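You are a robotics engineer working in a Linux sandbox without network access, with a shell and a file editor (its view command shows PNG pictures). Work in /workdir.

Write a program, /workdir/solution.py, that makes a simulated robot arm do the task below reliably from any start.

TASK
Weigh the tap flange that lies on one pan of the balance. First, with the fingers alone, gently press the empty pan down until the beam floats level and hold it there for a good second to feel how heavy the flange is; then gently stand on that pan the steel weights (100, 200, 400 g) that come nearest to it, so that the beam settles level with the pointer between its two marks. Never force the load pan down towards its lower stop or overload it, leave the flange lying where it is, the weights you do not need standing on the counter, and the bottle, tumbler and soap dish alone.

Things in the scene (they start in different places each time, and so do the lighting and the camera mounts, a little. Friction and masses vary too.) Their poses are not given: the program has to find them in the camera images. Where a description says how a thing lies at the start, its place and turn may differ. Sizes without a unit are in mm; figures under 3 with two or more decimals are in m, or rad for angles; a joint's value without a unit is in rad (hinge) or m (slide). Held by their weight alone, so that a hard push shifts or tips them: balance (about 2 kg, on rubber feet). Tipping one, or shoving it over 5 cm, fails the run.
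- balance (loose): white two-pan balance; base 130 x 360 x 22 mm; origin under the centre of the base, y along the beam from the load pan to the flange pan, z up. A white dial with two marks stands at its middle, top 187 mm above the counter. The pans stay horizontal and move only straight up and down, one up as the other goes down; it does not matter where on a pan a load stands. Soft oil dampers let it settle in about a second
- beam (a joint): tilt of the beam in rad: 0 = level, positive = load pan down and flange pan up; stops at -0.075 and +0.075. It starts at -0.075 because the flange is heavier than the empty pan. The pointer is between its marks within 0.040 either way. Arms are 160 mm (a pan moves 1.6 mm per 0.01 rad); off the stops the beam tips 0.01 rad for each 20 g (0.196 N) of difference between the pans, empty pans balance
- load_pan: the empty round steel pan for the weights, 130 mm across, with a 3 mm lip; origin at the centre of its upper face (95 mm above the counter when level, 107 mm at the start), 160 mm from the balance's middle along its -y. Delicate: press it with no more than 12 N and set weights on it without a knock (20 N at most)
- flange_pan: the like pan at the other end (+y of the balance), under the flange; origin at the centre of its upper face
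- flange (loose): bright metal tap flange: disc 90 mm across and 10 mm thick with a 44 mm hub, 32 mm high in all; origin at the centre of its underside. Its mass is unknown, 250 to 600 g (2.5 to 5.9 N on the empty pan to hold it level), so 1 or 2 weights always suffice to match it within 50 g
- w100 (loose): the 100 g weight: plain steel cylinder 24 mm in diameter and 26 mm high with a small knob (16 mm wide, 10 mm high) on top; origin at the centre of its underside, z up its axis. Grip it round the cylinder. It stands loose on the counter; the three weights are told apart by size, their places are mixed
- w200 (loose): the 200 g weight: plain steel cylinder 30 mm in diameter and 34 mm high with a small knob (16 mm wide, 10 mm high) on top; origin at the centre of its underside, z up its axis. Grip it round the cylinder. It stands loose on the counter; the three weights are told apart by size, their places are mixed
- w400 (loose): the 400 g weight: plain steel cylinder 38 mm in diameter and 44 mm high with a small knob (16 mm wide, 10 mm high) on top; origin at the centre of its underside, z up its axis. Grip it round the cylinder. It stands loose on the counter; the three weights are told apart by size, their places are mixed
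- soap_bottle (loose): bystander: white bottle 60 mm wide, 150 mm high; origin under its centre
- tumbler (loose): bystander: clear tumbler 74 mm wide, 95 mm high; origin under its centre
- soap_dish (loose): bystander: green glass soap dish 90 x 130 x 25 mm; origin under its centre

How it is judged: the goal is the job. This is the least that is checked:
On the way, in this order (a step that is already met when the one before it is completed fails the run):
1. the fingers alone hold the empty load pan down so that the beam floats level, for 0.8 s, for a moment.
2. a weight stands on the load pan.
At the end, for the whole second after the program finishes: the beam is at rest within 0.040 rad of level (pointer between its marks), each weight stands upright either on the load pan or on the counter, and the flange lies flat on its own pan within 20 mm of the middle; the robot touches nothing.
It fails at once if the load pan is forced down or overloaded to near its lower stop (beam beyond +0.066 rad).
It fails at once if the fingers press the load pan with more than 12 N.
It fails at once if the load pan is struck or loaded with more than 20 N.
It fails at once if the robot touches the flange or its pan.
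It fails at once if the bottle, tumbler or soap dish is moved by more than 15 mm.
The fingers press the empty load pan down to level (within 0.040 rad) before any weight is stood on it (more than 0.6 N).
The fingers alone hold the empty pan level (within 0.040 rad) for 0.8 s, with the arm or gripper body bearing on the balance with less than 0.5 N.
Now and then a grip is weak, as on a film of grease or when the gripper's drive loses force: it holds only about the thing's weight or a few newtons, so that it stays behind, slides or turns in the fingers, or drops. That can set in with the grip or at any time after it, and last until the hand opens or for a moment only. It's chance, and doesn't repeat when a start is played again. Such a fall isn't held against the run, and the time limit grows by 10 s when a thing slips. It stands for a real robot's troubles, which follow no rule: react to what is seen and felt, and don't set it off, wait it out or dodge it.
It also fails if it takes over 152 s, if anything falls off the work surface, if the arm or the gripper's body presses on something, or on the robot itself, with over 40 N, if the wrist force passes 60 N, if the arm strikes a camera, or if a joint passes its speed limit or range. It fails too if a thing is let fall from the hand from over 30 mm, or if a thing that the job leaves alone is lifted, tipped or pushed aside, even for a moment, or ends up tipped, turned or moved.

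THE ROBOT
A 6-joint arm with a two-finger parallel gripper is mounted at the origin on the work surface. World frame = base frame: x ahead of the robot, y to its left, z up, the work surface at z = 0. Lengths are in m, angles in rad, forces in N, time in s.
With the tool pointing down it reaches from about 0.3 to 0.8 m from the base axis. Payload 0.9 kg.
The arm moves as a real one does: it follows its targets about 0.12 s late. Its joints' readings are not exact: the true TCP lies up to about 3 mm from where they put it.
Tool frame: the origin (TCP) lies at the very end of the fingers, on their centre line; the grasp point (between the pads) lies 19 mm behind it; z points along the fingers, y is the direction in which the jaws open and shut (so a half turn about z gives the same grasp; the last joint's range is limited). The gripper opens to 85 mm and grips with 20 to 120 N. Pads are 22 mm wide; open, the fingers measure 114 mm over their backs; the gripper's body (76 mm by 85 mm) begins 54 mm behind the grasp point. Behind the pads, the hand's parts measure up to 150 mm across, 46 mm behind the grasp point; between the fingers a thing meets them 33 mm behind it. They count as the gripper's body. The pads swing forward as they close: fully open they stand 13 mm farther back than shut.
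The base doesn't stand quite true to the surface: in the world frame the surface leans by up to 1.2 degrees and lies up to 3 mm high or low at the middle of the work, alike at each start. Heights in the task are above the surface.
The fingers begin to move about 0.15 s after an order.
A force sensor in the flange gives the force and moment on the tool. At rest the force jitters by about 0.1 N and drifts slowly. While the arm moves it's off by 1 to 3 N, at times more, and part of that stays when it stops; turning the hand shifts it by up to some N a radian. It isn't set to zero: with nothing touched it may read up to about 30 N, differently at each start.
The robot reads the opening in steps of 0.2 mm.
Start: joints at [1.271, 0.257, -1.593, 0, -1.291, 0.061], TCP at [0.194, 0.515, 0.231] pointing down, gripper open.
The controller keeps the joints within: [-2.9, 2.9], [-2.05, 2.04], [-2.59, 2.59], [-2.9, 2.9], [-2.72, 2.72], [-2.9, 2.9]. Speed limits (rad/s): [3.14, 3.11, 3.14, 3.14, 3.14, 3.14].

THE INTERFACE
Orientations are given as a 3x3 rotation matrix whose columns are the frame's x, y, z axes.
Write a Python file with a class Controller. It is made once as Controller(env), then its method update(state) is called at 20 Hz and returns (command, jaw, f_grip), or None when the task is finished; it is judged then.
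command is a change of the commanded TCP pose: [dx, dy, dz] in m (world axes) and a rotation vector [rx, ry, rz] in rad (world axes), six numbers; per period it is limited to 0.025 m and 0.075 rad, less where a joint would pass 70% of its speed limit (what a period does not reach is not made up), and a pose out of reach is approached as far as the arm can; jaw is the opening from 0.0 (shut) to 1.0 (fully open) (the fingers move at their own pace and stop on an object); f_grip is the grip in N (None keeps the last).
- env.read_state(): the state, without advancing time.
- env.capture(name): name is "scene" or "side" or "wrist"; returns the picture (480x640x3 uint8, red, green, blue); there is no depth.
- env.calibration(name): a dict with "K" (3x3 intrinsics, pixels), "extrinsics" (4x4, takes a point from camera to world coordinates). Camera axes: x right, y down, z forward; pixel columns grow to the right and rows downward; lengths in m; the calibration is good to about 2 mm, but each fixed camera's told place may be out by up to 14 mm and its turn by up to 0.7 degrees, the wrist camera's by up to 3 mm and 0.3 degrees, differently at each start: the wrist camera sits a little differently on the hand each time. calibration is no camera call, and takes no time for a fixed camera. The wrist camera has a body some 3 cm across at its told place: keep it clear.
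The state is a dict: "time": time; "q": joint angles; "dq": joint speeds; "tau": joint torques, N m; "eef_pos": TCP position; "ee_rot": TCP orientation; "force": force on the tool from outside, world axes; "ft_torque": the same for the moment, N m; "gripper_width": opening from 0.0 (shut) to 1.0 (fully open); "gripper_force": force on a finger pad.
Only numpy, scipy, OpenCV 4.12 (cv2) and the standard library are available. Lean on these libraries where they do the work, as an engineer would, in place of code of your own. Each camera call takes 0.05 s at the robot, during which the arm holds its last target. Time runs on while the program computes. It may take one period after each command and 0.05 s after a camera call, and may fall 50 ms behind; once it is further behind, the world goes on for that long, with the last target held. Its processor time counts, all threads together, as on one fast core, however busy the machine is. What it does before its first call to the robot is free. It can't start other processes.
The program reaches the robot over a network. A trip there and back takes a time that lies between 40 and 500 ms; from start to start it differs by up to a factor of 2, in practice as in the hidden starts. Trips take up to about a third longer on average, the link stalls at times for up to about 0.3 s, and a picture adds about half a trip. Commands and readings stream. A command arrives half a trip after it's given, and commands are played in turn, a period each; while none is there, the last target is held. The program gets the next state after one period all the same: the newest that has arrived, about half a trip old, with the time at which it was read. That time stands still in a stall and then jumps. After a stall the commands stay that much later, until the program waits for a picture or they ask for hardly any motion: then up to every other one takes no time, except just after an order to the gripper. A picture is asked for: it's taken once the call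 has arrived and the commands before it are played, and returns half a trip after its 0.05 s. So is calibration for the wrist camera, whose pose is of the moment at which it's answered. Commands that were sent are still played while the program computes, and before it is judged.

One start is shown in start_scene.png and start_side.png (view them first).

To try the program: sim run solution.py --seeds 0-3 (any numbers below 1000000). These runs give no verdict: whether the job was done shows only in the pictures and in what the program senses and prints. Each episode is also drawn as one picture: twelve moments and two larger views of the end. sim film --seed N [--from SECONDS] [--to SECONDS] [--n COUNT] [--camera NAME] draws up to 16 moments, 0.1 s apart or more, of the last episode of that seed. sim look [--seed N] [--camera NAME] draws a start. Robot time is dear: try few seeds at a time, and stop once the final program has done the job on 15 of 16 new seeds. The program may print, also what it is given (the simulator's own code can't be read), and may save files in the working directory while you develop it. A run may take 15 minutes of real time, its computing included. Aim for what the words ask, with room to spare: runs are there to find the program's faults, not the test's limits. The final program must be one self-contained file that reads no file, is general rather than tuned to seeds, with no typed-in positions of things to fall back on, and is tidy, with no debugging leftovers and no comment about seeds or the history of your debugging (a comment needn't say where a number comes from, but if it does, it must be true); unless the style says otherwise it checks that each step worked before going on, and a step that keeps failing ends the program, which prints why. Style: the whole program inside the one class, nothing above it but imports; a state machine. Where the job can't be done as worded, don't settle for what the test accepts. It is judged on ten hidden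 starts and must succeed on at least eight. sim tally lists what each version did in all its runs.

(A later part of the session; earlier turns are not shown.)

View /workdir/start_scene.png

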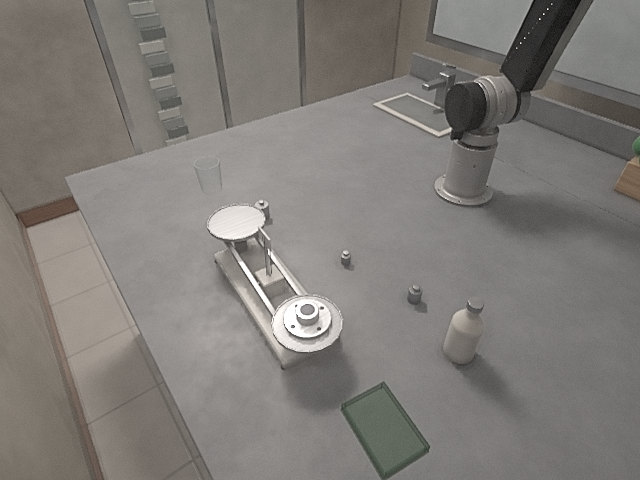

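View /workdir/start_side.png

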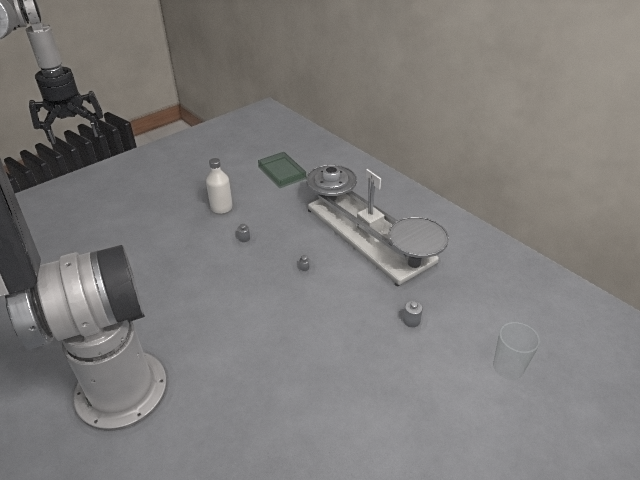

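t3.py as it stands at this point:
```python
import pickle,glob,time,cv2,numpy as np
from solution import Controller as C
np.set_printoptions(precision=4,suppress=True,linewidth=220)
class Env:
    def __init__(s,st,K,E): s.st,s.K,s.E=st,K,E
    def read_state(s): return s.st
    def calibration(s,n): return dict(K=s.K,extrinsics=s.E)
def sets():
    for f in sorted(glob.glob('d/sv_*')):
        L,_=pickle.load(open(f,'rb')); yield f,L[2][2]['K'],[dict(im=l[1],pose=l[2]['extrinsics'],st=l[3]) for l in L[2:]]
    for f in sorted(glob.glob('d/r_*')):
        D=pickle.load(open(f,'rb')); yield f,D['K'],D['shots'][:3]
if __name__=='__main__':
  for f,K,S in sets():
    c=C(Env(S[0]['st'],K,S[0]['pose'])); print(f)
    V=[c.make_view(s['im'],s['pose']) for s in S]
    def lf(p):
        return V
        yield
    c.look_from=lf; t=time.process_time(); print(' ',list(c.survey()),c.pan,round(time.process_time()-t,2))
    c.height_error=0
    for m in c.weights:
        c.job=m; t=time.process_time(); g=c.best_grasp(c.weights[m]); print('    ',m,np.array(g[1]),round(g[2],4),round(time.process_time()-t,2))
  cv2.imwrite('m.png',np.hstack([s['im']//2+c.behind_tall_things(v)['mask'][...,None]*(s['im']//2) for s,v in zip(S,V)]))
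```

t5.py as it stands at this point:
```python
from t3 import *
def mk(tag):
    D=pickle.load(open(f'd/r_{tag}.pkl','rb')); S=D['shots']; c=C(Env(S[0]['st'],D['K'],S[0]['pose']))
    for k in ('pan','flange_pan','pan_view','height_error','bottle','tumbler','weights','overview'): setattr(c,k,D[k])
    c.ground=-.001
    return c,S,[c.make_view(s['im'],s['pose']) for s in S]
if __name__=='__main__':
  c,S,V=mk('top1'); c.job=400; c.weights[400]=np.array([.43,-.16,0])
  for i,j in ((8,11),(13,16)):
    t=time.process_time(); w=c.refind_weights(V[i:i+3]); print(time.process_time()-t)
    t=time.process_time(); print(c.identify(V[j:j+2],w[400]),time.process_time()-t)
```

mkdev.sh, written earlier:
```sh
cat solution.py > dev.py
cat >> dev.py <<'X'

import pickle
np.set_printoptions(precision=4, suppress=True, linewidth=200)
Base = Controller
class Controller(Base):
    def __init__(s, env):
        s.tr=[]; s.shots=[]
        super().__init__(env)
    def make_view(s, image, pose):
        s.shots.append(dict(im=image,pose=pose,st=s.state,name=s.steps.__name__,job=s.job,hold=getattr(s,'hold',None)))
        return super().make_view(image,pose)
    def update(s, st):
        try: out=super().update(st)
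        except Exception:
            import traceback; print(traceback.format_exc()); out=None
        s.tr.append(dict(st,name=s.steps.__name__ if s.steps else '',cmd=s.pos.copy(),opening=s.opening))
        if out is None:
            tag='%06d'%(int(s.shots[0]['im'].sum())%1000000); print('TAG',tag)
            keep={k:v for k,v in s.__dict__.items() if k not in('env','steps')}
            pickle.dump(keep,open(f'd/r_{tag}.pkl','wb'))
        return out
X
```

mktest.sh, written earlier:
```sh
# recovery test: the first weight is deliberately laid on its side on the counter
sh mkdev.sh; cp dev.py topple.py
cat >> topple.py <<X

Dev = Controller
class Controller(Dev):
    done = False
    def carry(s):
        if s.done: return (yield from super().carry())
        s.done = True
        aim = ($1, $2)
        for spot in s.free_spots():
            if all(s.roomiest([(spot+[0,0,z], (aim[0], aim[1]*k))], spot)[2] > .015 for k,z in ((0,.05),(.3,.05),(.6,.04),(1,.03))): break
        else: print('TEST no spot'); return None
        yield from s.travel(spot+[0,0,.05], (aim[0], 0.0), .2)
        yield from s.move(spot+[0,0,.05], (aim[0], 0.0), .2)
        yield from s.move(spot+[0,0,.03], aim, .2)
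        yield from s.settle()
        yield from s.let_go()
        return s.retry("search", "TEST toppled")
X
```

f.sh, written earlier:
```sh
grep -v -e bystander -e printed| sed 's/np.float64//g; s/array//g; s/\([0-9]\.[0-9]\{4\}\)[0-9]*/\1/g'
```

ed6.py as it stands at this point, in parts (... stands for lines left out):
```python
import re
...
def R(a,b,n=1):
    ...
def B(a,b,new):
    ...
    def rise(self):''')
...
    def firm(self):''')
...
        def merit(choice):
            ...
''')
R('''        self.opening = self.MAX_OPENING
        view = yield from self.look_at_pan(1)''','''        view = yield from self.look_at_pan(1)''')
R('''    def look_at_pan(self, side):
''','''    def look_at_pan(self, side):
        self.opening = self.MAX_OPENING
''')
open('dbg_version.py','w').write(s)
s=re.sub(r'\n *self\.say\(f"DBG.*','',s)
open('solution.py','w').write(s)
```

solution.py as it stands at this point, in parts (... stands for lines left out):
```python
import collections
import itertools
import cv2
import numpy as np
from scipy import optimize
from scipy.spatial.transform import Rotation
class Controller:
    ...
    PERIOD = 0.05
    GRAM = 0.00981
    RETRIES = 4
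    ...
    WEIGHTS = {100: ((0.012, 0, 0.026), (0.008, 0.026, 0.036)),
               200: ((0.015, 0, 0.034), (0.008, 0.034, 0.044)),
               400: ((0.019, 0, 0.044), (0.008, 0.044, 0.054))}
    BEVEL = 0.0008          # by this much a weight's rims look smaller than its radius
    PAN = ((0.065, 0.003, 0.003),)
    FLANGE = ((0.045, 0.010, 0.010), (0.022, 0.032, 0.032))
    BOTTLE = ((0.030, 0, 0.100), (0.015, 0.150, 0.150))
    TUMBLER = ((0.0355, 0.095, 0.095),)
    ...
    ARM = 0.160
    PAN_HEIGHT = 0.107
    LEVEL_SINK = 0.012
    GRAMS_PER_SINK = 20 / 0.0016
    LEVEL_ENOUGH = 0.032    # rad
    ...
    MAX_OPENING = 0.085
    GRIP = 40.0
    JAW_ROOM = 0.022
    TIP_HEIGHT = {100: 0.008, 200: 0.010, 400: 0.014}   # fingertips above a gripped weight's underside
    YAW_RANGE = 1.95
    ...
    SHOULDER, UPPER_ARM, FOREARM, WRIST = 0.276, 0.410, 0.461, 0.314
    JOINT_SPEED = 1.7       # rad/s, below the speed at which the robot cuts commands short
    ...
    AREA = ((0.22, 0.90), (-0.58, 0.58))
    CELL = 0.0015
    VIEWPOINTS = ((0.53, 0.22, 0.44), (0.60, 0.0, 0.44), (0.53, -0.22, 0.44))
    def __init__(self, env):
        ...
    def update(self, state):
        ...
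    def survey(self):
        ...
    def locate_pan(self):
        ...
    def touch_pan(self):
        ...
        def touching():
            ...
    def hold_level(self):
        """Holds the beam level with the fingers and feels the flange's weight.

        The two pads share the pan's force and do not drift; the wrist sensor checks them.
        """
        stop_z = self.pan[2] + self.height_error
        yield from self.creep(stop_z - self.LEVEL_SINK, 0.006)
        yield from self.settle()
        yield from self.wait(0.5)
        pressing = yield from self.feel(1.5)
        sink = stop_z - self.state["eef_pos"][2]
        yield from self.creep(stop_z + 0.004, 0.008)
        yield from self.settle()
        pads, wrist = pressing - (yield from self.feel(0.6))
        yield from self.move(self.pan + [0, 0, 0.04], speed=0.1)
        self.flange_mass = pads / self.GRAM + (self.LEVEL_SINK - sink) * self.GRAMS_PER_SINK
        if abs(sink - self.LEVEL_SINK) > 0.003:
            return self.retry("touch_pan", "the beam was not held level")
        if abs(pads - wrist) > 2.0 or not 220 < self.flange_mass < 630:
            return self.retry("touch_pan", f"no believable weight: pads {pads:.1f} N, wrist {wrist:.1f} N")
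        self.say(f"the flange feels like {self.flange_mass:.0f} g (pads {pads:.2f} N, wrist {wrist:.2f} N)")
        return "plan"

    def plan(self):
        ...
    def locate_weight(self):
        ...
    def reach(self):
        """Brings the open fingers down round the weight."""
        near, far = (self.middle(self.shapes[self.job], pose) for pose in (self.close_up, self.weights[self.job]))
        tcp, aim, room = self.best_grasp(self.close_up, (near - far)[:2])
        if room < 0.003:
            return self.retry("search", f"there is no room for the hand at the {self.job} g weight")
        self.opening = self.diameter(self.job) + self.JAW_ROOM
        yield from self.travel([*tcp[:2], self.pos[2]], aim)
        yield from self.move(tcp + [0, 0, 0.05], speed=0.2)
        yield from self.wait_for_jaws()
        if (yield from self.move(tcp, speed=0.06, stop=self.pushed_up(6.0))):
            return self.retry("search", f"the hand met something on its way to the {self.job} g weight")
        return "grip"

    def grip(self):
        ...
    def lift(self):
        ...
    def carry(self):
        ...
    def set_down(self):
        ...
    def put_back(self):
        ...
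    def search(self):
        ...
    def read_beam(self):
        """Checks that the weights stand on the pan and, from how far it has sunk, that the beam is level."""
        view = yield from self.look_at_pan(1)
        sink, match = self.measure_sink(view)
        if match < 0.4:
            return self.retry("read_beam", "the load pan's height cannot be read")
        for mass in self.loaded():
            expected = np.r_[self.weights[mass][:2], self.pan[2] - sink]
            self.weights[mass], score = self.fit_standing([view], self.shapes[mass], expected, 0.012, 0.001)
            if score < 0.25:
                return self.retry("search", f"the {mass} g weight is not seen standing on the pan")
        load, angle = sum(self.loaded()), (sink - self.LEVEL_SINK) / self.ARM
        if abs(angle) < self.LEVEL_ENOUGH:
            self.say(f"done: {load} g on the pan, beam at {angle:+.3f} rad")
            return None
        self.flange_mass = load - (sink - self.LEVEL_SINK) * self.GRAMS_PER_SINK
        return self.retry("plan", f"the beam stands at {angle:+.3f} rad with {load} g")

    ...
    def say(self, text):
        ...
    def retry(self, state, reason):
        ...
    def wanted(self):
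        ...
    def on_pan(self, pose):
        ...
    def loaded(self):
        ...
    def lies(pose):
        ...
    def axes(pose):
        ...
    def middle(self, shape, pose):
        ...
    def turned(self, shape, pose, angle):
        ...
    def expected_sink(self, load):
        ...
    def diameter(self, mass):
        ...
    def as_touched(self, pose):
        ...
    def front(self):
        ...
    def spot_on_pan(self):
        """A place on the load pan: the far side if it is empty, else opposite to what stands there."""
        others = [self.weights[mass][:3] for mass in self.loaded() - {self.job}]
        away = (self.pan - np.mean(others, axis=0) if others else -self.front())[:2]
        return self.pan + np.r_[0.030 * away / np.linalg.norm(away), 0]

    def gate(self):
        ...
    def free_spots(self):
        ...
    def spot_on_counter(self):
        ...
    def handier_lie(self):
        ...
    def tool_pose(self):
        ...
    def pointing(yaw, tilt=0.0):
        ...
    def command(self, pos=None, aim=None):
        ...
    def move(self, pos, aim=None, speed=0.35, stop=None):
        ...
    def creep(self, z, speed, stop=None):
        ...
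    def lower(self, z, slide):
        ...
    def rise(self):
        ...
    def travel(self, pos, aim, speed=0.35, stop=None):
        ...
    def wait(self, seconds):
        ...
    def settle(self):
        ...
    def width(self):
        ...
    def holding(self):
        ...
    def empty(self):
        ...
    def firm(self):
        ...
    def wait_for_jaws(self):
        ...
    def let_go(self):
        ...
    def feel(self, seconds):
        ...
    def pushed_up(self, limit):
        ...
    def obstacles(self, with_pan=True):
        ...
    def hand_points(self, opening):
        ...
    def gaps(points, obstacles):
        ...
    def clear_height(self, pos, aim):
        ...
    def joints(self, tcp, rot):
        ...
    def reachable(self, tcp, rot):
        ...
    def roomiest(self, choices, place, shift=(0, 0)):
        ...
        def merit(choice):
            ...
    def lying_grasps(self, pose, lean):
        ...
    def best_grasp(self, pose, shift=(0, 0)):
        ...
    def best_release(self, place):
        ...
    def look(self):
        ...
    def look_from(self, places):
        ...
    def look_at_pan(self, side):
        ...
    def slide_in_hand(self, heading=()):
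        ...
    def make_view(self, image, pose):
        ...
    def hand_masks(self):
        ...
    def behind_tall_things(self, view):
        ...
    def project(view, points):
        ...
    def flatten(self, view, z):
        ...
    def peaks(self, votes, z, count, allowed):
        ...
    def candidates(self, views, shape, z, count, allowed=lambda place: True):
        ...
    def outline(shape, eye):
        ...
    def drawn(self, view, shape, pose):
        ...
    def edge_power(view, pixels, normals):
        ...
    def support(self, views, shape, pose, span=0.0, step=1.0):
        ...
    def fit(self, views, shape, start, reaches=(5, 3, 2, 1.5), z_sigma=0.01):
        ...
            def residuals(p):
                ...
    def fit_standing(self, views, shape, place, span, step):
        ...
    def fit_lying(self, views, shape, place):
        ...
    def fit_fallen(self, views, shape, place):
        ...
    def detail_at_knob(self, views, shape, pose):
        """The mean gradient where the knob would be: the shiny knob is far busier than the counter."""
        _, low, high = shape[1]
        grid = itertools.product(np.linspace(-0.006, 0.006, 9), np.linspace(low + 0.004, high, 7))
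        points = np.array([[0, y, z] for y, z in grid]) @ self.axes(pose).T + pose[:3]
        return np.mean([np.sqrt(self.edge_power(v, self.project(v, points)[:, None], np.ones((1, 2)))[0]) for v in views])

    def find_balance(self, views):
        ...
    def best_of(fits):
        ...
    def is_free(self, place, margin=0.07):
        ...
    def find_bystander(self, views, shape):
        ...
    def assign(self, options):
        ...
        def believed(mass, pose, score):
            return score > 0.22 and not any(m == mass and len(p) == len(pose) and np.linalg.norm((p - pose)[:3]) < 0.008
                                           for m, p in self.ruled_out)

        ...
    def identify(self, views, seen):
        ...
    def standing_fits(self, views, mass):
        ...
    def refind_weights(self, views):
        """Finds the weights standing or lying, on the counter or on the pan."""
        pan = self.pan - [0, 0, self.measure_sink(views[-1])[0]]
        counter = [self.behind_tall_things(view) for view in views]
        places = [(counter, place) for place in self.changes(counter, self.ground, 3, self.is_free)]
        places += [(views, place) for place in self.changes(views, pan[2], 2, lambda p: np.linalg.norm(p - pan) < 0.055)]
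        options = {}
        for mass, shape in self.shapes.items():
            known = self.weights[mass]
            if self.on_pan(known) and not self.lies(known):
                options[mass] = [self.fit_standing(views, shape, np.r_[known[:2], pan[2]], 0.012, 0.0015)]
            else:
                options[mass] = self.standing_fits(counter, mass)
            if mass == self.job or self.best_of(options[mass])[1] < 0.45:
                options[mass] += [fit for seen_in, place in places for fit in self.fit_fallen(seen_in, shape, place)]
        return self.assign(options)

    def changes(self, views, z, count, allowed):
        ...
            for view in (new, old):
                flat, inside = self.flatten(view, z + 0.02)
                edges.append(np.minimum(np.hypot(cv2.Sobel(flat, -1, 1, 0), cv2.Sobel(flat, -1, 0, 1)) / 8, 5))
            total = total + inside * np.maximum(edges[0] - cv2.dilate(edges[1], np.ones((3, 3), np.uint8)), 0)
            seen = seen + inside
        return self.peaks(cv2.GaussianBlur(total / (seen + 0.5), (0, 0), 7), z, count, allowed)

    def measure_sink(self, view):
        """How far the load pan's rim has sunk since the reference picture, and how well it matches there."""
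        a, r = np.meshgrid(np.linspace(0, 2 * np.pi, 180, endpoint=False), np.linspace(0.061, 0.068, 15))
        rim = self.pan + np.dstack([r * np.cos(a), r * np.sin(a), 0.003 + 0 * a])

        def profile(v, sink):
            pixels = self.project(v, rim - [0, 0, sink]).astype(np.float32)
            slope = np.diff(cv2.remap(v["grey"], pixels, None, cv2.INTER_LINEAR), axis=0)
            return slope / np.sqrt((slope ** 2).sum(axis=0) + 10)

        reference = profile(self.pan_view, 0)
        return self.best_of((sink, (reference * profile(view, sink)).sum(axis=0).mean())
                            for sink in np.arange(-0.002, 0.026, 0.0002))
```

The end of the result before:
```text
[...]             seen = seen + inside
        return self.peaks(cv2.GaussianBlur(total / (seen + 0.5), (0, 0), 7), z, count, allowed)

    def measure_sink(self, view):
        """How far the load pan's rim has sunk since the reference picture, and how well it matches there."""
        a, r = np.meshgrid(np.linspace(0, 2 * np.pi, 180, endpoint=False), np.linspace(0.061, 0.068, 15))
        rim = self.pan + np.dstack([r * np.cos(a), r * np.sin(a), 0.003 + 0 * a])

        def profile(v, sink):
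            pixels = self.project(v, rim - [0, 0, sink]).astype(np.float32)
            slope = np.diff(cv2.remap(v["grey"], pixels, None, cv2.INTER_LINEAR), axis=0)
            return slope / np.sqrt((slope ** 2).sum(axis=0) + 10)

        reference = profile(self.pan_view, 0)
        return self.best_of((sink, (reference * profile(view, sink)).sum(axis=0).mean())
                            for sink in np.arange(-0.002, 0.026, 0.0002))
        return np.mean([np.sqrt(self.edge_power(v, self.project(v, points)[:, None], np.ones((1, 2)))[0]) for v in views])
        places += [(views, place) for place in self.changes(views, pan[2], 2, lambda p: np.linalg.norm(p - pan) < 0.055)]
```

```bash
cd /workdir; cat > ed7.py <<'E'
import re
s=open('dbg_version.py').read()
def R(a,b,n=1):
    global s
    assert s.count(a)==n,(s.count(a),a); s=s.replace(a,b)
R('''        away = (self.pan - np.mean(others, axis=0) if others else -self.front())[:2]
        return self.pan + np.r_[0.030 * away / np.linalg.norm(away), 0]
''','''        away = (self.pan - np.mean(others, axis=0) if others else -self.front())[:2]
        distance = np.linalg.norm(away)
        return self.pan + np.r_[np.clip(0.052 - distance, 0.030, 0.040) * away / distance, 0]
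''')
R('self.close_up, (near - far)[:2])','self.close_up, np.clip((near - far)[:2], -0.006, 0.006))')
R('''            if score < 0.25:
                return self.retry("search", f"the {mass}''','''            if score < 0.3:
                return self.retry("search", f"the {mass}''')
R('''        return np.mean([np.sqrt(self.edge_power(v, self.project(v, points)[:, None], np.ones((1, 2)))[0]) for v in views])
''','''        powers = [self.edge_power(v, self.project(v, points)[:, None], np.ones((1, 2)))[0] for v in views]
        return np.sqrt(powers).mean()
''')
R('''        places += [(views, place) for place in self.changes(views, pan[2], 2, lambda p: np.linalg.norm(p - pan) < 0.055)]
''','''        on_pan = self.changes(views, pan[2], 2, lambda p: np.linalg.norm(p - pan) < 0.055)
        places += [(views, place) for place in on_pan]
''')
R('''            return score > 0.22 and not any(m == mass and len(p) == len(pose) and np.linalg.norm((p - pose)[:3]) < 0.008
                                           for m, p in self.ruled_out)
''','''            wrong = [p for m, p in self.ruled_out if m == mass and self.lies(p) == self.lies(pose)]
            return score > 0.22 and all(np.linalg.norm((p - pose)[:3]) > 0.008 for p in wrong)
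''')
open('dbg_version.py','w').write(s)
s=re.sub(r'\n *self\.say\(f"DBG.*','',s)
open('solution.py','w').write(s)
E
python3 ed7.py; sed -i 's/cat solution.py/cat dbg_version.py/' mkdev.sh; sh mkdev.sh; cp dev.py wrong.py; cat >> wrong.py <<'E'

Dev = Controller
class Controller(Dev):
    def hold_level(s):
        r = yield from super().hold_level()
        s.flange_mass += 47
        return r
E
sim run wrong.py --seeds 8 | sh f.sh | grep -v DBG; sim run solution.py --seeds 100-103
```

```text
seed 8: ran (94.77 s, 2.14 s of it while the program computed)
  peaks (forces smoothed over 0.04 s; joint_speed as a share of its limit): {'wrist_N': 19.08, 'joint_speed': 0.35}
      26.4 s  the flange feels like 409 g (pads 3.94 N, wrist 4.11 N)
      44.7 s  the 100 g weight is set on the pan
      64.5 s  the 400 g weight is set on the pan
      67.3 s  trying again: the beam stands at +0.044 rad with 500 g
      87.5 s  the 100 g weight is set on the counter
      93.2 s  done: 400 g on the pan, beam at -0.004 rad
    TAG 477846
seed 8 drawn, picture: /workdir/pics/film_34_8.png
1 run
seed 100: ran (69.94 s, 1.77 s of it while the program computed)
  peaks (forces smoothed over 0.04 s; joint_speed as a share of its limit): {'wrist_N': 15.31, 'joint_speed': 0.31}
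  printed:
      26.9 s  the flange feels like 276 g (pads 2.65 N, wrist 3.06 N)
      45.6 s  the 100 g weight is set on the pan
      65.6 s  the 200 g weight is set on the pan
      68.5 s  done: 300 g on the pan, beam at +0.008 rad
seed 101: ran (69.94 s, 1.77 s of it while the program computed)
  peaks (forces smoothed over 0.04 s; joint_speed as a share of its limit): {'wrist_N': 12.5, 'joint_speed': 0.31}
  printed:
      26.3 s  the flange feels like 561 g (pads 5.42 N, wrist 6.38 N)
      45.3 s  the 200 g weight is set on the pan
      65.5 s  the 400 g weight is set on the pan
      68.5 s  done: 600 g on the pan, beam at +0.023 rad
seed 102: ran (74.79 s, 1.83 s of it while the program computed)
  peaks (forces smoothed over 0.04 s; joint_speed as a share of its limit): {'wrist_N': 18.45, 'joint_speed': 0.25}
  printed:
      26.2 s  the flange feels like 530 g (pads 5.12 N, wrist 5.77 N)
      47.3 s  the 100 g weight is set on the pan
      70.4 s  the 400 g weight is set on the pan
      73.3 s  done: 500 g on the pan, beam at -0.021 rad
seed 103: ran (80.88 s, 1.79 s of it while the program computed)
  peaks (forces smoothed over 0.04 s; joint_speed as a share of its limit): {'wrist_N': 10.19, 'joint_speed': 0.28}
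  printed:
      29.7 s  the flange feels like 295 g (pads 2.83 N, wrist 3.24 N)
      52.8 s  the 100 g weight is set on the pan
      76.0 s  the 200 g weight is set on the pan
      79.3 s  done: 300 g on the pan, beam at +0.000 rad
seed 100 drawn, picture: /workdir/pics/film_38_100.png
seed 101 drawn, picture: /workdir/pics/film_38_101.png
seed 102 drawn, picture: /workdir/pics/film_38_102.png
seed 103 drawn, picture: /workdir/pics/film_38_103.png
4 run
```

View /workdir/pics/film_38_101.png

```bash
cd /workdir; sim film --seed 101 --from 18 --to 25 --n 8 --camera wrist; sim run solution.py --seeds 104-109 | grep -v printed
```

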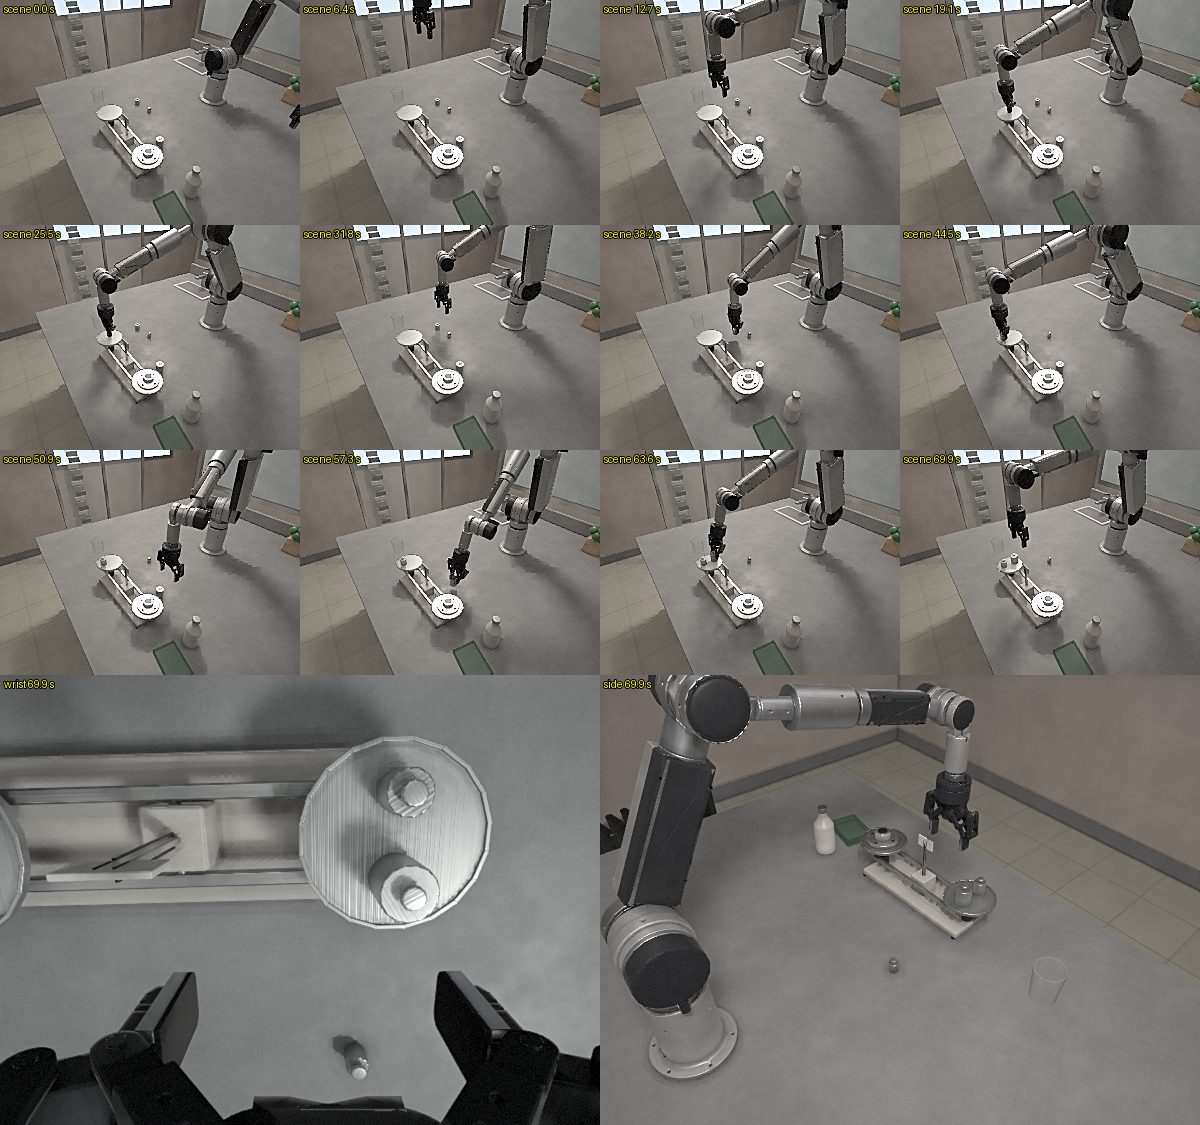

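```text
picture: /workdir/pics/part_1_101.png
seed 104: ran (69.87 s, 1.57 s of it while the program computed)
  peaks (forces smoothed over 0.04 s; joint_speed as a share of its limit): {'wrist_N': 16.35, 'joint_speed': 0.37}
      26.3 s  the flange feels like 547 g (pads 5.29 N, wrist 5.85 N)
      45.8 s  the 100 g weight is set on the pan
      65.5 s  the 400 g weight is set on the pan
      68.4 s  done: 500 g on the pan, beam at -0.027 rad
seed 105: ran (55.31 s, 1.6 s of it while the program computed)
  peaks (forces smoothed over 0.04 s; joint_speed as a share of its limit): {'wrist_N': 16.36, 'joint_speed': 0.3}
      28.9 s  the flange feels like 368 g (pads 3.53 N, wrist 4.40 N)
      50.4 s  the 400 g weight is set on the pan
      53.8 s  done: 400 g on the pan, beam at +0.024 rad
seed 106: ran (81.09 s, 1.76 s of it while the program computed)
  peaks (forces smoothed over 0.04 s; joint_speed as a share of its limit): {'wrist_N': 18.91, 'joint_speed': 0.32}
      28.3 s  the flange feels like 555 g (pads 5.37 N, wrist 5.35 N)
      41.9 s  trying again: the 200 g weight slipped as it was lifted
      55.3 s  the 200 g weight is set on the pan
      76.6 s  the 400 g weight is set on the pan
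      79.6 s  done: 600 g on the pan, beam at +0.023 rad
seed 107: ran (59.22 s, 1.51 s of it while the program computed)
  peaks (forces smoothed over 0.04 s; joint_speed as a share of its limit): {'wrist_N': 14.73, 'joint_speed': 0.24}
      29.1 s  the flange feels like 400 g (pads 3.85 N, wrist 5.33 N)
      54.3 s  the 400 g weight is set on the pan
      57.7 s  done: 400 g on the pan, beam at +0.006 rad
seed 108: ran (75.49 s, 1.87 s of it while the program computed)
  peaks (forces smoothed over 0.04 s; joint_speed as a share of its limit): {'wrist_N': 14.21, 'joint_speed': 0.34}
      28.4 s  the flange feels like 573 g (pads 5.54 N, wrist 5.43 N)
      49.6 s  the 200 g weight is set on the pan
      70.8 s  the 400 g weight is set on the pan
      74.0 s  done: 600 g on the pan, beam at +0.009 rad
seed 109: ran (73.15 s, 1.87 s of it while the program computed)
  peaks (forces smoothed over 0.04 s; joint_speed as a share of its limit): {'wrist_N': 14.58, 'joint_speed': 0.33}
      27.3 s  the flange feels like 277 g (pads 2.65 N, wrist 2.45 N)
      48.1 s  the 100 g weight is set on the pan
      68.7 s  the 200 g weight is set on the pan
      71.7 s  done: 300 g on the pan, beam at +0.004 rad
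seed 104 drawn, picture: /workdir/pics/film_44_104.png
seed 105 drawn, picture: /workdir/pics/film_44_105.png
seed 106 drawn, picture: /workdir/pics/film_44_106.png
seed 107 drawn, picture: /workdir/pics/film_44_107.png
seed 108 drawn, picture: /workdir/pics/film_44_108.png
seed 109 drawn, picture: /workdir/pics/film_44_109.png
6 run
```

```bash
cd /workdir; cat > t6.py <<'E'
from t3 import *
import itertools
from scipy import optimize
for f in sorted(glob.glob('d/r_*')):
    D=pickle.load(open(f,'rb')); S=D['shots']
    if S[-1]['name']!='read_beam' or 'height_error' not in D: continue
    c=C(Env(S[0]['st'],D['K'],S[0]['pose'])); c.pan=D['pan']; c.weights=D['weights']; c.flange_mass=D['flange_mass']
    r=[s for s in S if s['name']=='locate_pan'][-1]; c.pan_view=c.make_view(r['im'],r['pose']); v=c.make_view(S[-1]['im'],S[-1]['pose'])
    a, r = np.meshgrid(np.linspace(0, 2 * np.pi, 180, endpoint=False), np.linspace(0.061, 0.068, 15))
    rim = c.pan + np.dstack([r * np.cos(a), r * np.sin(a), 0.003 + 0 * a])
    def profile(v, d):
        pixels = c.project(v, rim - d).astype(np.float32)
        slope = np.diff(cv2.remap(v["grey"], pixels, None, cv2.INTER_LINEAR), axis=0)
        return slope / np.sqrt((slope ** 2).sum(axis=0) + 10)
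    ref=profile(c.pan_view,0); s0,m0=c.measure_sink(v); t=time.process_time()
    x0=np.array([0,0,s0])
    o=optimize.minimize(lambda d:-(ref*profile(v,d)).sum(axis=0).mean(),x0,method='Nelder-Mead',options=dict(initial_simplex=x0+np.vstack([np.zeros(3),np.eye(3)*.0005]),xatol=2e-5,fatol=1e-3))
    e=c.expected_sink(sum(c.loaded()))
    print(f,'old err g %5.1f'%((s0-e)*12500),'new %5.1f'%((o.x[2]-e)*12500),o.x[:2]*1e3,round(m0,2),round(-o.fun,2),round(time.process_time()-t,2))
E
python3 t6.py
```

```text
d/r_018297.pkl old err g   1.6 new  -1.7 [-0.0469 -0.1615] 0.88 0.89 0.01
d/r_156333.pkl old err g  -0.1 new   1.2 [-0.073   0.0458] 0.83 0.83 0.01
d/r_225873.pkl old err g   3.4 new   0.6 [-0.1677 -0.116 ] 0.9 0.92 0.01
d/r_256689.pkl old err g   4.8 new   0.5 [-0.1363 -0.1368] 0.94 0.95 0.01
d/r_296286.pkl old err g -10.5 new   0.0 [0.0112 0.4834] 0.82 0.9 0.01
d/r_440576.pkl old err g   9.9 new   2.1 [-0.1945 -0.3608] 0.88 0.92 0.01
d/r_477846.pkl old err g   5.0 new   3.9 [-0.0439 -0.0428] 0.87 0.87 0.01
d/r_599223.pkl old err g -13.3 new  -0.7 [-0.0371  0.6249] 0.8 0.93 0.01
d/r_634456.pkl old err g  10.2 new  -1.8 [-0.1826 -0.6365] 0.8 0.91 0.01
d/r_667620.pkl old err g  -1.1 new   0.1 [-0.0685  0.1432] 0.9 0.9 0.01
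d/r_782088.pkl old err g  -7.5 new  -0.0 [-0.2092  0.4571] 0.86 0.94 0.01
d/r_top1.pkl old err g   1.0 new  -1.8 [-0.1466 -0.1708] 0.93 0.95 0.01
```

```bash
cd /workdir; cat > ed8.py <<'E'
import re
s=open('dbg_version.py').read()
s=s[:s.index('    def measure_sink')]+'''    def measure_sink(self, view):
        """How far the load pan's rim has sunk since the reference picture, and how well it matches there.

        The rim may also seem to move a little sideways, as the joints' readings are not exact.
        """
        a, r = np.meshgrid(np.linspace(0, 2 * np.pi, 180, endpoint=False), np.linspace(0.061, 0.068, 15))
        rim = self.pan + np.dstack([r * np.cos(a), r * np.sin(a), 0.003 + 0 * a])

        def profile(seen_in, shift):
            pixels = self.project(seen_in, rim - shift).astype(np.float32)
            slope = np.diff(cv2.remap(seen_in["grey"], pixels, None, cv2.INTER_LINEAR), axis=0)
            return slope / np.sqrt((slope ** 2).sum(axis=0) + 10)

        def mismatch(shift):
            return -(reference * profile(view, shift)).sum(axis=0).mean()

        reference = profile(self.pan_view, 0)
        start = min((np.array([0, 0, sink]) for sink in np.arange(-0.002, 0.026, 0.0004)), key=mismatch)
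        simplex = start + 0.0005 * np.eye(4, 3)
        best = optimize.minimize(mismatch, start, method="Nelder-Mead",
                                 options={"initial_simplex": simplex, "xatol": 2e-5, "fatol": 1e-3})
        return best.x[2], -best.fun
'''
s=s.replace('abs(pads - wrist) > 2.0','abs(pads - wrist) > 3.0')
open('dbg_version.py','w').write(s)
open('solution.py','w').write(re.sub(r'\n *self\.say\(f"DBG.*','',s))
E
python3 ed8.py; python3 t6.py | cut -c1-48; python3 t5.py | grep weights | sh f.sh; grep -n -i -e DBG -e seed solution.py; awk 'length>120' solution.py; sim run solution.py --seeds 200-205 | grep -v printed
```

```text
d/r_018297.pkl old err g  -1.3 new  -1.4 [-0.040
d/r_156333.pkl old err g   1.2 new   1.5 [-0.056
d/r_225873.pkl old err g   0.6 new   0.9 [-0.161
d/r_256689.pkl old err g   0.6 new   0.8 [-0.135
d/r_296286.pkl old err g  -0.6 new  -0.1 [0.0197
d/r_440576.pkl old err g   2.1 new   2.1 [-0.195
d/r_477846.pkl old err g   3.5 new   3.8 [-0.043
d/r_599223.pkl old err g  -1.0 new  -1.6 [-0.055
d/r_634456.pkl old err g  -1.8 new  -1.2 [-0.164
d/r_667620.pkl old err g  -0.5 new  -0.3 [-0.072
d/r_782088.pkl old err g   0.0 new  -0.5 [-0.222
d/r_top1.pkl old err g  -1.8 new  -1.5 [-0.1367 
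seed 200: ran (53.75 s, 1.73 s of it while the program computed)
  peaks (forces smoothed over 0.04 s; joint_speed as a share of its limit): {'wrist_N': 19.18, 'joint_speed': 0.24}
      28.0 s  the flange feels like 403 g (pads 3.89 N, wrist 4.89 N)
      49.0 s  the 400 g weight is set on the pan
      52.2 s  done: 400 g on the pan, beam at -0.002 rad
seed 201: ran (71.92 s, 1.82 s of it while the program computed)
  peaks (forces smoothed over 0.04 s; joint_speed as a share of its limit): {'wrist_N': 14.3, 'joint_speed': 0.32}
      27.0 s  the flange feels like 321 g (pads 3.08 N, wrist 3.67 N)
      46.4 s  the 100 g weight is set on the pan
      67.1 s  the 200 g weight is set on the pan
      70.4 s  done: 300 g on the pan, beam at -0.010 rad
seed 202: ran (70.4 s, 1.89 s of it while the program computed)
  peaks (forces smoothed over 0.04 s; joint_speed as a share of its limit): {'wrist_N': 12.97, 'joint_speed': 0.28}
      25.7 s  the flange feels like 486 g (pads 4.70 N, wrist 6.01 N)
      45.3 s  the 100 g weight is set on the pan
      66.0 s  the 400 g weight is set on the pan
      69.0 s  done: 500 g on the pan, beam at +0.007 rad
seed 203: ran (72.66 s, 1.92 s of it while the program computed)
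  peaks (forces smoothed over 0.04 s; joint_speed as a share of its limit): {'wrist_N': 15.09, 'joint_speed': 0.36}
      27.0 s  the flange feels like 508 g (pads 4.92 N, wrist 5.91 N)
      47.0 s  the 100 g weight is set on the pan
      68.3 s  the 400 g weight is set on the pan
      71.2 s  done: 500 g on the pan, beam at -0.005 rad
seed 204: ran (74.98 s, 1.77 s of it while the program computed)
  peaks (forces smoothed over 0.04 s; joint_speed as a share of its limit): {'wrist_N': 18.09, 'joint_speed': 0.24}
      27.8 s  the flange feels like 461 g (pads 4.46 N, wrist 5.92 N)
      49.0 s  the 100 g weight is set on the pan
      70.4 s  the 400 g weight is set on the pan
      73.5 s  done: 500 g on the pan, beam at +0.020 rad
seed 205: ran (57.57 s, 1.52 s of it while the program computed)
  peaks (forces smoothed over 0.04 s; joint_speed as a share of its limit): {'wrist_N': 15.94, 'joint_speed': 0.24}
      29.6 s  the flange feels like 403 g (pads 3.88 N, wrist 4.29 N)
      52.5 s  the 400 g weight is set on the pan
      56.0 s  done: 400 g on the pan, beam at -0.001 rad
seed 200 drawn, picture: /workdir/pics/film_50_200.png
seed 201 drawn, picture: /workdir/pics/film_50_201.png
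seed 202 drawn, picture: /workdir/pics/film_50_202.png
seed 203 drawn, picture: /workdir/pics/film_50_203.png
seed 204 drawn, picture: /workdir/pics/film_50_204.png
seed 205 drawn, picture: /workdir/pics/film_50_205.png
6 run
```

```bash
cd /workdir; sim run solution.py --seeds 206-210 | grep -v printed;  sim run solution.py --seeds 211-215 | grep -v printed
```

```text
seed 206: ran (75.18 s, 1.69 s of it while the program computed)
  peaks (forces smoothed over 0.04 s; joint_speed as a share of its limit): {'wrist_N': 15.99, 'joint_speed': 0.32}
      26.7 s  the flange feels like 346 g (pads 3.33 N, wrist 3.78 N)
      46.4 s  the 100 g weight is set on the pan
      58.6 s  trying again: the 200 g weight slipped as it was lifted
      70.8 s  the 200 g weight is set on the pan
      73.7 s  done: 300 g on the pan, beam at -0.024 rad
seed 207: ran (77.58 s, 1.83 s of it while the program computed)
  peaks (forces smoothed over 0.04 s; joint_speed as a share of its limit): {'wrist_N': 20.11, 'joint_speed': 0.24}
      28.6 s  the flange feels like 485 g (pads 4.69 N, wrist 5.11 N)
      51.1 s  the 100 g weight is set on the pan
      72.9 s  the 400 g weight is set on the pan
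      76.1 s  done: 500 g on the pan, beam at +0.008 rad
seed 208: ran (77.67 s, 1.82 s of it while the program computed)
  peaks (forces smoothed over 0.04 s; joint_speed as a share of its limit): {'wrist_N': 13.63, 'joint_speed': 0.3}
      29.3 s  the flange feels like 302 g (pads 2.90 N, wrist 3.45 N)
      49.5 s  the 100 g weight is set on the pan
      72.9 s  the 200 g weight is set on the pan
      76.1 s  done: 300 g on the pan, beam at -0.002 rad
seed 209: ran (80.44 s, 1.88 s of it while the program computed)
  peaks (forces smoothed over 0.04 s; joint_speed as a share of its limit): {'wrist_N': 17.12, 'joint_speed': 0.31}
      29.8 s  the flange feels like 480 g (pads 4.64 N, wrist 5.23 N)
      52.2 s  the 100 g weight is set on the pan
      75.6 s  the 400 g weight is set on the pan
      78.9 s  done: 500 g on the pan, beam at +0.012 rad
seed 210: ran (80.24 s, 1.85 s of it while the program computed)
  peaks (forces smoothed over 0.04 s; joint_speed as a share of its limit): {'wrist_N': 12.99, 'joint_speed': 0.26}
      28.7 s  the flange feels like 498 g (pads 4.82 N, wrist 6.13 N)
      51.4 s  the 100 g weight is set on the pan
      75.5 s  the 400 g weight is set on the pan
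      78.7 s  done: 500 g on the pan, beam at +0.002 rad
seed 206 drawn, picture: /workdir/pics/film_55_206.png
seed 207 drawn, picture: /workdir/pics/film_55_207.png
seed 208 drawn, picture: /workdir/pics/film_55_208.png
seed 209 drawn, picture: /workdir/pics/film_55_209.png
seed 210 drawn, picture: /workdir/pics/film_55_210.png
5 run
seed 211: ran (55.88 s, 1.88 s of it while the program computed)
  peaks (forces smoothed over 0.04 s; joint_speed as a share of its limit): {'wrist_N': 15.11, 'joint_speed': 0.24}
      28.1 s  the flange feels like 393 g (pads 3.79 N, wrist 4.68 N)
      51.2 s  the 400 g weight is set on the pan
      54.4 s  done: 400 g on the pan, beam at +0.003 rad
seed 212: ran (51.61 s, 1.92 s of it while the program computed)
  peaks (forces smoothed over 0.04 s; joint_speed as a share of its limit): {'wrist_N': 16.21, 'joint_speed': 0.3}
      27.1 s  the flange feels like 386 g (pads 3.72 N, wrist 3.54 N)
      47.0 s  the 400 g weight is set on the pan
      50.1 s  done: 400 g on the pan, beam at +0.008 rad
seed 213: ran (55.72 s, 1.69 s of it while the program computed)
  peaks (forces smoothed over 0.04 s; joint_speed as a share of its limit): {'wrist_N': 14.56, 'joint_speed': 0.24}
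      29.2 s  the flange feels like 369 g (pads 3.55 N, wrist 4.07 N)
      50.8 s  the 400 g weight is set on the pan
      54.2 s  done: 400 g on the pan, beam at +0.016 rad
seed 214: ran (54.43 s, 1.89 s of it while the program computed)
  peaks (forces smoothed over 0.04 s; joint_speed as a share of its limit): {'wrist_N': 9.95, 'joint_speed': 0.28}
      28.8 s  the flange feels like 422 g (pads 4.08 N, wrist 3.65 N)
      49.7 s  the 400 g weight is set on the pan
      52.9 s  done: 400 g on the pan, beam at -0.010 rad
seed 215: ran (80.42 s, 1.82 s of it while the program computed)
  peaks (forces smoothed over 0.04 s; joint_speed as a share of its limit): {'wrist_N': 15.05, 'joint_speed': 0.34}
      28.6 s  the flange feels like 320 g (pads 3.07 N, wrist 3.51 N)
      53.1 s  the 100 g weight is set on the pan
      75.7 s  the 200 g weight is set on the pan
      78.9 s  done: 300 g on the pan, beam at -0.010 rad
seed 211 drawn, picture: /workdir/pics/film_60_211.png
seed 212 drawn, picture: /workdir/pics/film_60_212.png
seed 213 drawn, picture: /workdir/pics/film_60_213.png
seed 214 drawn, picture: /workdir/pics/film_60_214.png
seed 215 drawn, picture: /workdir/pics/film_60_215.png
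5 run
```

```bash
cd /workdir; python3 -c "
import cv2,glob,numpy as np
T=[]
for s in range(200,216):
    im=cv2.imread(glob.glob(f'pics/film_*_{s}.png')[0]); t=im[675+80:675+380,600+150:1200]
    T.append(cv2.putText(t.copy(),str(s),(5,290),0,.7,(0,255,255),2))
cv2.imwrite('m.png',np.vstack([np.hstack(T[i:i+4]) for i in range(0,16,4)]))"; sim film --seed 204 --from 17 --to 26 --n 4 --camera side; sim tally solution.py; sim tally | tail -30
```

View /workdir/m.png

```text
picture: /workdir/pics/part_2_204.png
versions 1-3: 13 runs
version 4, dev.py: 2 runs, on seeds 7-8; peak wrist force 21 N, highest fall 0 mm, largest shift of a thing to be left alone 0 mm
version 5, dev.py: 4 runs, on seeds 10-13; peak wrist force 14 N, highest fall 0 mm, largest shift of a thing to be left alone 0 mm
version 6, dev.py: 8 runs, on seeds 10-11,14-19; peak wrist force 18 N, highest fall 0 mm, largest shift of a thing to be left alone 0 mm
version 7, topple.py: 1 runs, on seeds 19; peak wrist force 30 N, highest fall 0 mm, largest shift of a thing to be left alone 0 mm
version 8, topple.py: 1 runs, on seeds 19; peak wrist force 18 N, highest fall 1 mm, largest shift of a thing to be left alone 0 mm
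version 9, topple.py: 1 runs, on seeds 18; peak wrist force 14 N, highest fall 9 mm, largest shift of a thing to be left alone 0 mm
version 10, topple.py: 1 runs, on seeds 12; peak wrist force 16 N, highest fall 9 mm, largest shift of a thing to be left alone 0 mm
version 11, topple.py: 1 runs, on seeds 19; peak wrist force 30 N, highest fall 1 mm, largest shift of a thing to be left alone 0 mm
version 12, wrong.py: 1 runs, on seeds 8; peak wrist force 21 N, highest fall 136 mm, largest shift of a thing to be left alone 0 mm
version 13, wrong.py: 1 runs, on seeds 8; peak wrist force 19 N, highest fall 0 mm, largest shift of a thing to be left alone 0 mm
version 14, solution.py: 10 runs, on seeds 100-109; peak wrist force 19 N, highest fall 0 mm, largest shift of a thing to be left alone 0 mm
version 15, solution.py as it stands: 16 runs, on seeds 200-215; peak wrist force 20 N, highest fall 0 mm, largest shift of a thing to be left alone 0 mm
versions 1-3: 13 runs
version 4, dev.py: 2 runs, on seeds 7-8; peak wrist force 21 N, highest fall 0 mm, largest shift of a thing to be left alone 0 mm
version 5, dev.py: 4 runs, on seeds 10-13; peak wrist force 14 N, highest fall 0 mm, largest shift of a thing to be left alone 0 mm
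version 6, dev.py: 8 runs, on seeds 10-11,14-19; peak wrist force 18 N, highest fall 0 mm, largest shift of a thing to be left alone 0 mm
version 7, topple.py: 1 runs, on seeds 19; peak wrist force 30 N, highest fall 0 mm, largest shift of a thing to be left alone 0 mm
version 8, topple.py: 1 runs, on seeds 19; peak wrist force 18 N, highest fall 1 mm, largest shift of a thing to be left alone 0 mm
version 9, topple.py: 1 runs, on seeds 18; peak wrist force 14 N, highest fall 9 mm, largest shift of a thing to be left alone 0 mm
version 10, topple.py: 1 runs, on seeds 12; peak wrist force 16 N, highest fall 9 mm, largest shift of a thing to be left alone 0 mm
version 11, topple.py: 1 runs, on seeds 19; peak wrist force 30 N, highest fall 1 mm, largest shift of a thing to be left alone 0 mm
version 12, wrong.py: 1 runs, on seeds 8; peak wrist force 21 N, highest fall 136 mm, largest shift of a thing to be left alone 0 mm
version 13, wrong.py: 1 runs, on seeds 8; peak wrist force 19 N, highest fall 0 mm, largest shift of a thing to be left alone 0 mm
version 14, solution.py: 10 runs, on seeds 100-109; peak wrist force 19 N, highest fall 0 mm, largest shift of a thing to be left alone 0 mm
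version 15, solution.py as it stands: 16 runs, on seeds 200-215; peak wrist force 20 N, highest fall 0 mm, largest shift of a thing to be left alone 0 mm
```

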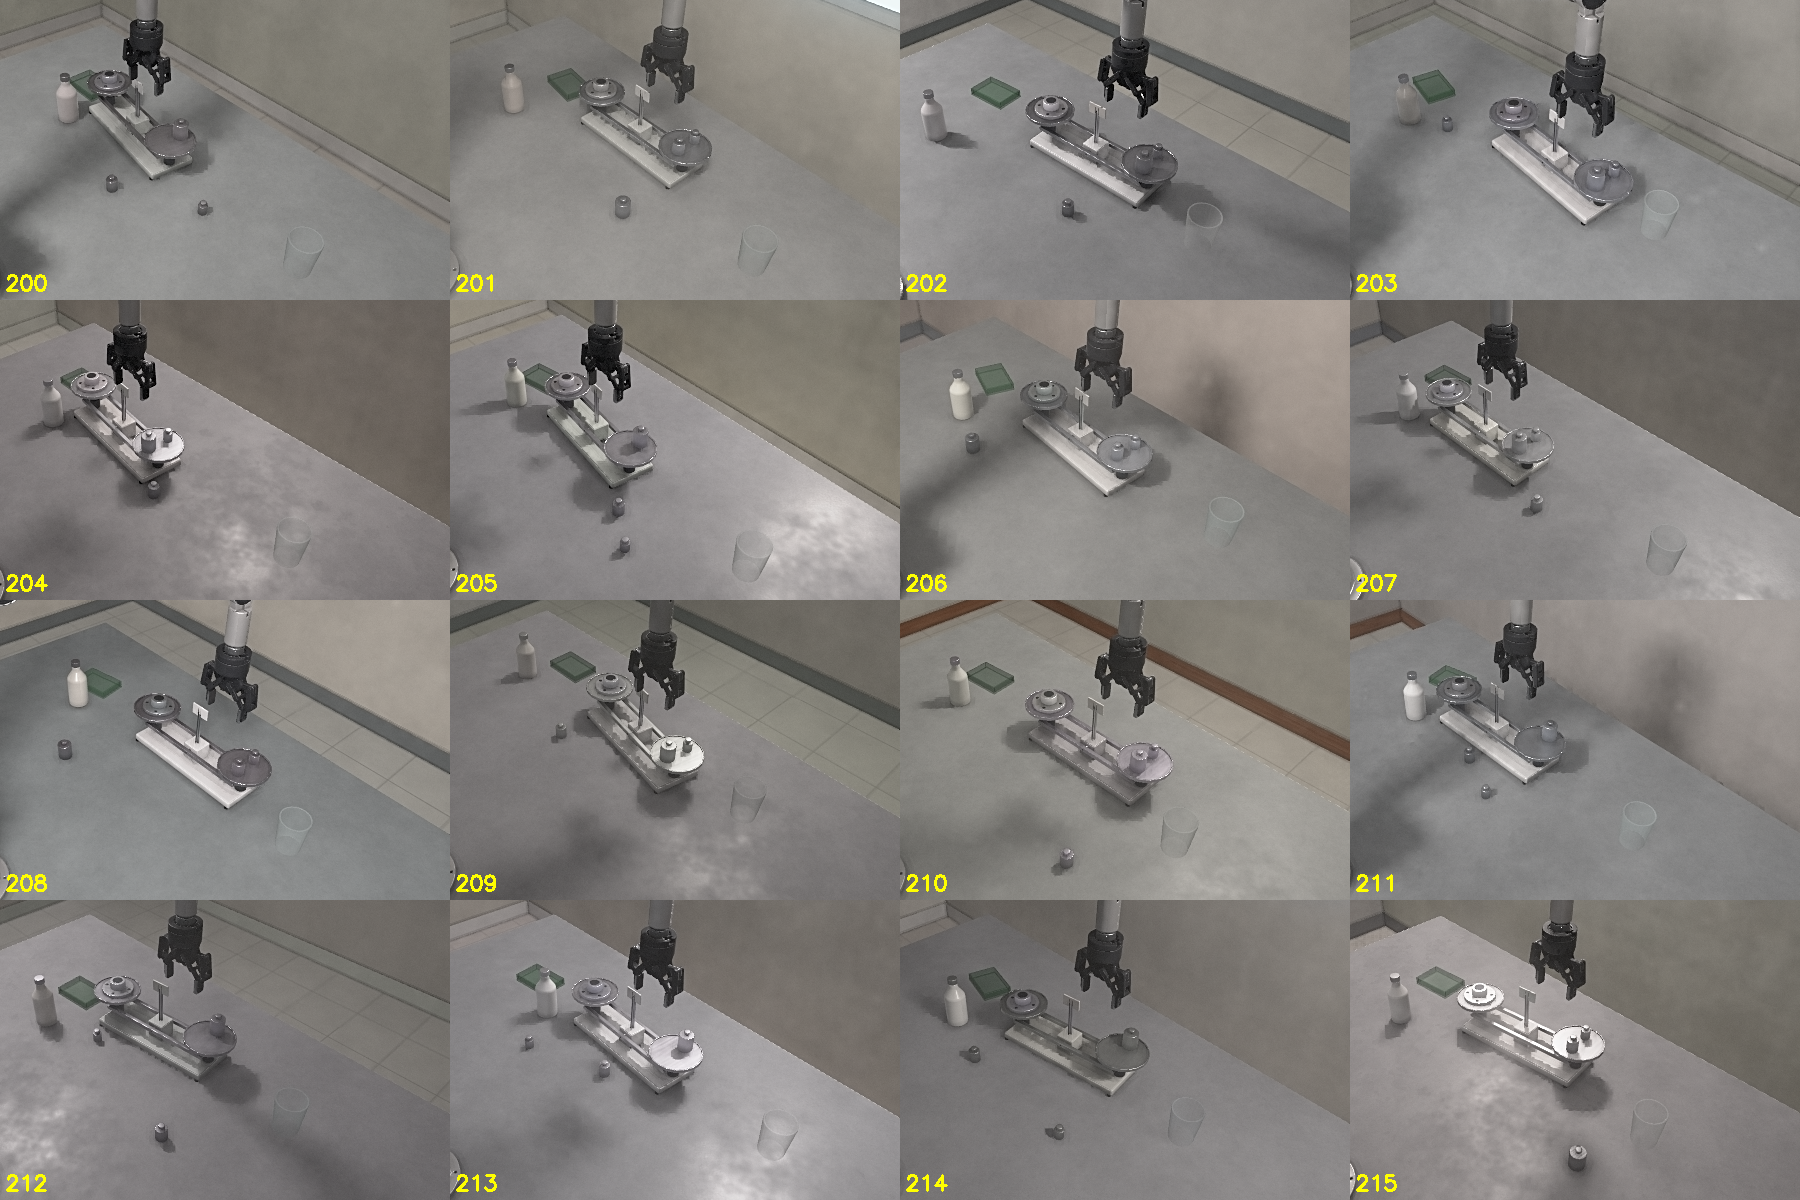

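View /workdir/pics/part_2_204.png

```bash
cd /workdir; rm -rf d __pycache__ ed?.py t?.py dev.py dbg_version.py topple.py wrong.py probe.py per.py plot.py shots.py mkdev.sh mktest.sh f.sh m.png m1.png p.png p?.png; ls; head -12 solution.py; wc -l solution.py; sim tally solution.py | tail -1
```

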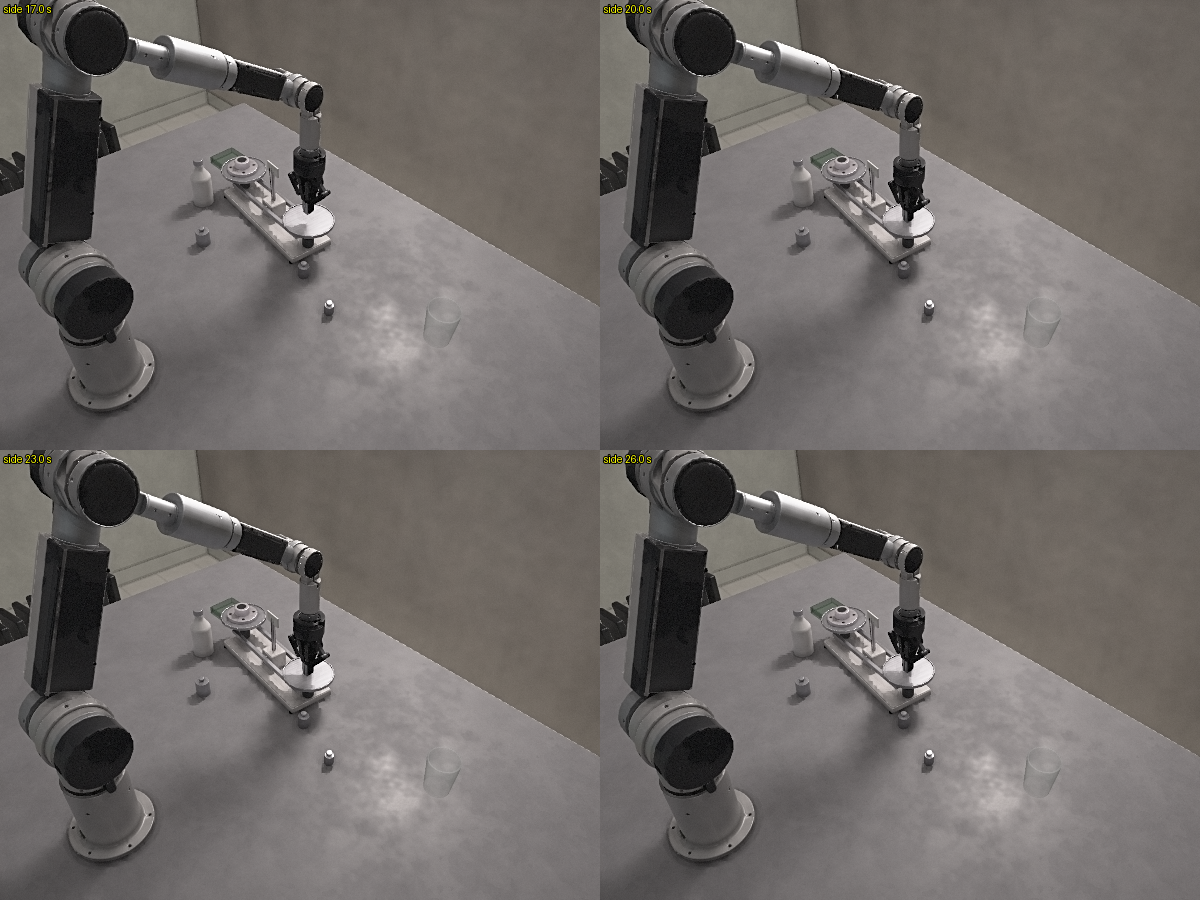

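```text
pics
solution.py
start_scene.png
start_side.png
import collections
import itertools

import cv2
import numpy as np
from scipy import optimize
from scipy.spatial.transform import Rotation


class Controller:
    """Weighs the flange by feel, then balances it with the steel weights.

1031 solution.py
version 15, solution.py as it stands: 16 runs, on seeds 200-215; peak wrist force 20 N, highest fall 0 mm, largest shift of a thing to be left alone 0 mm
```

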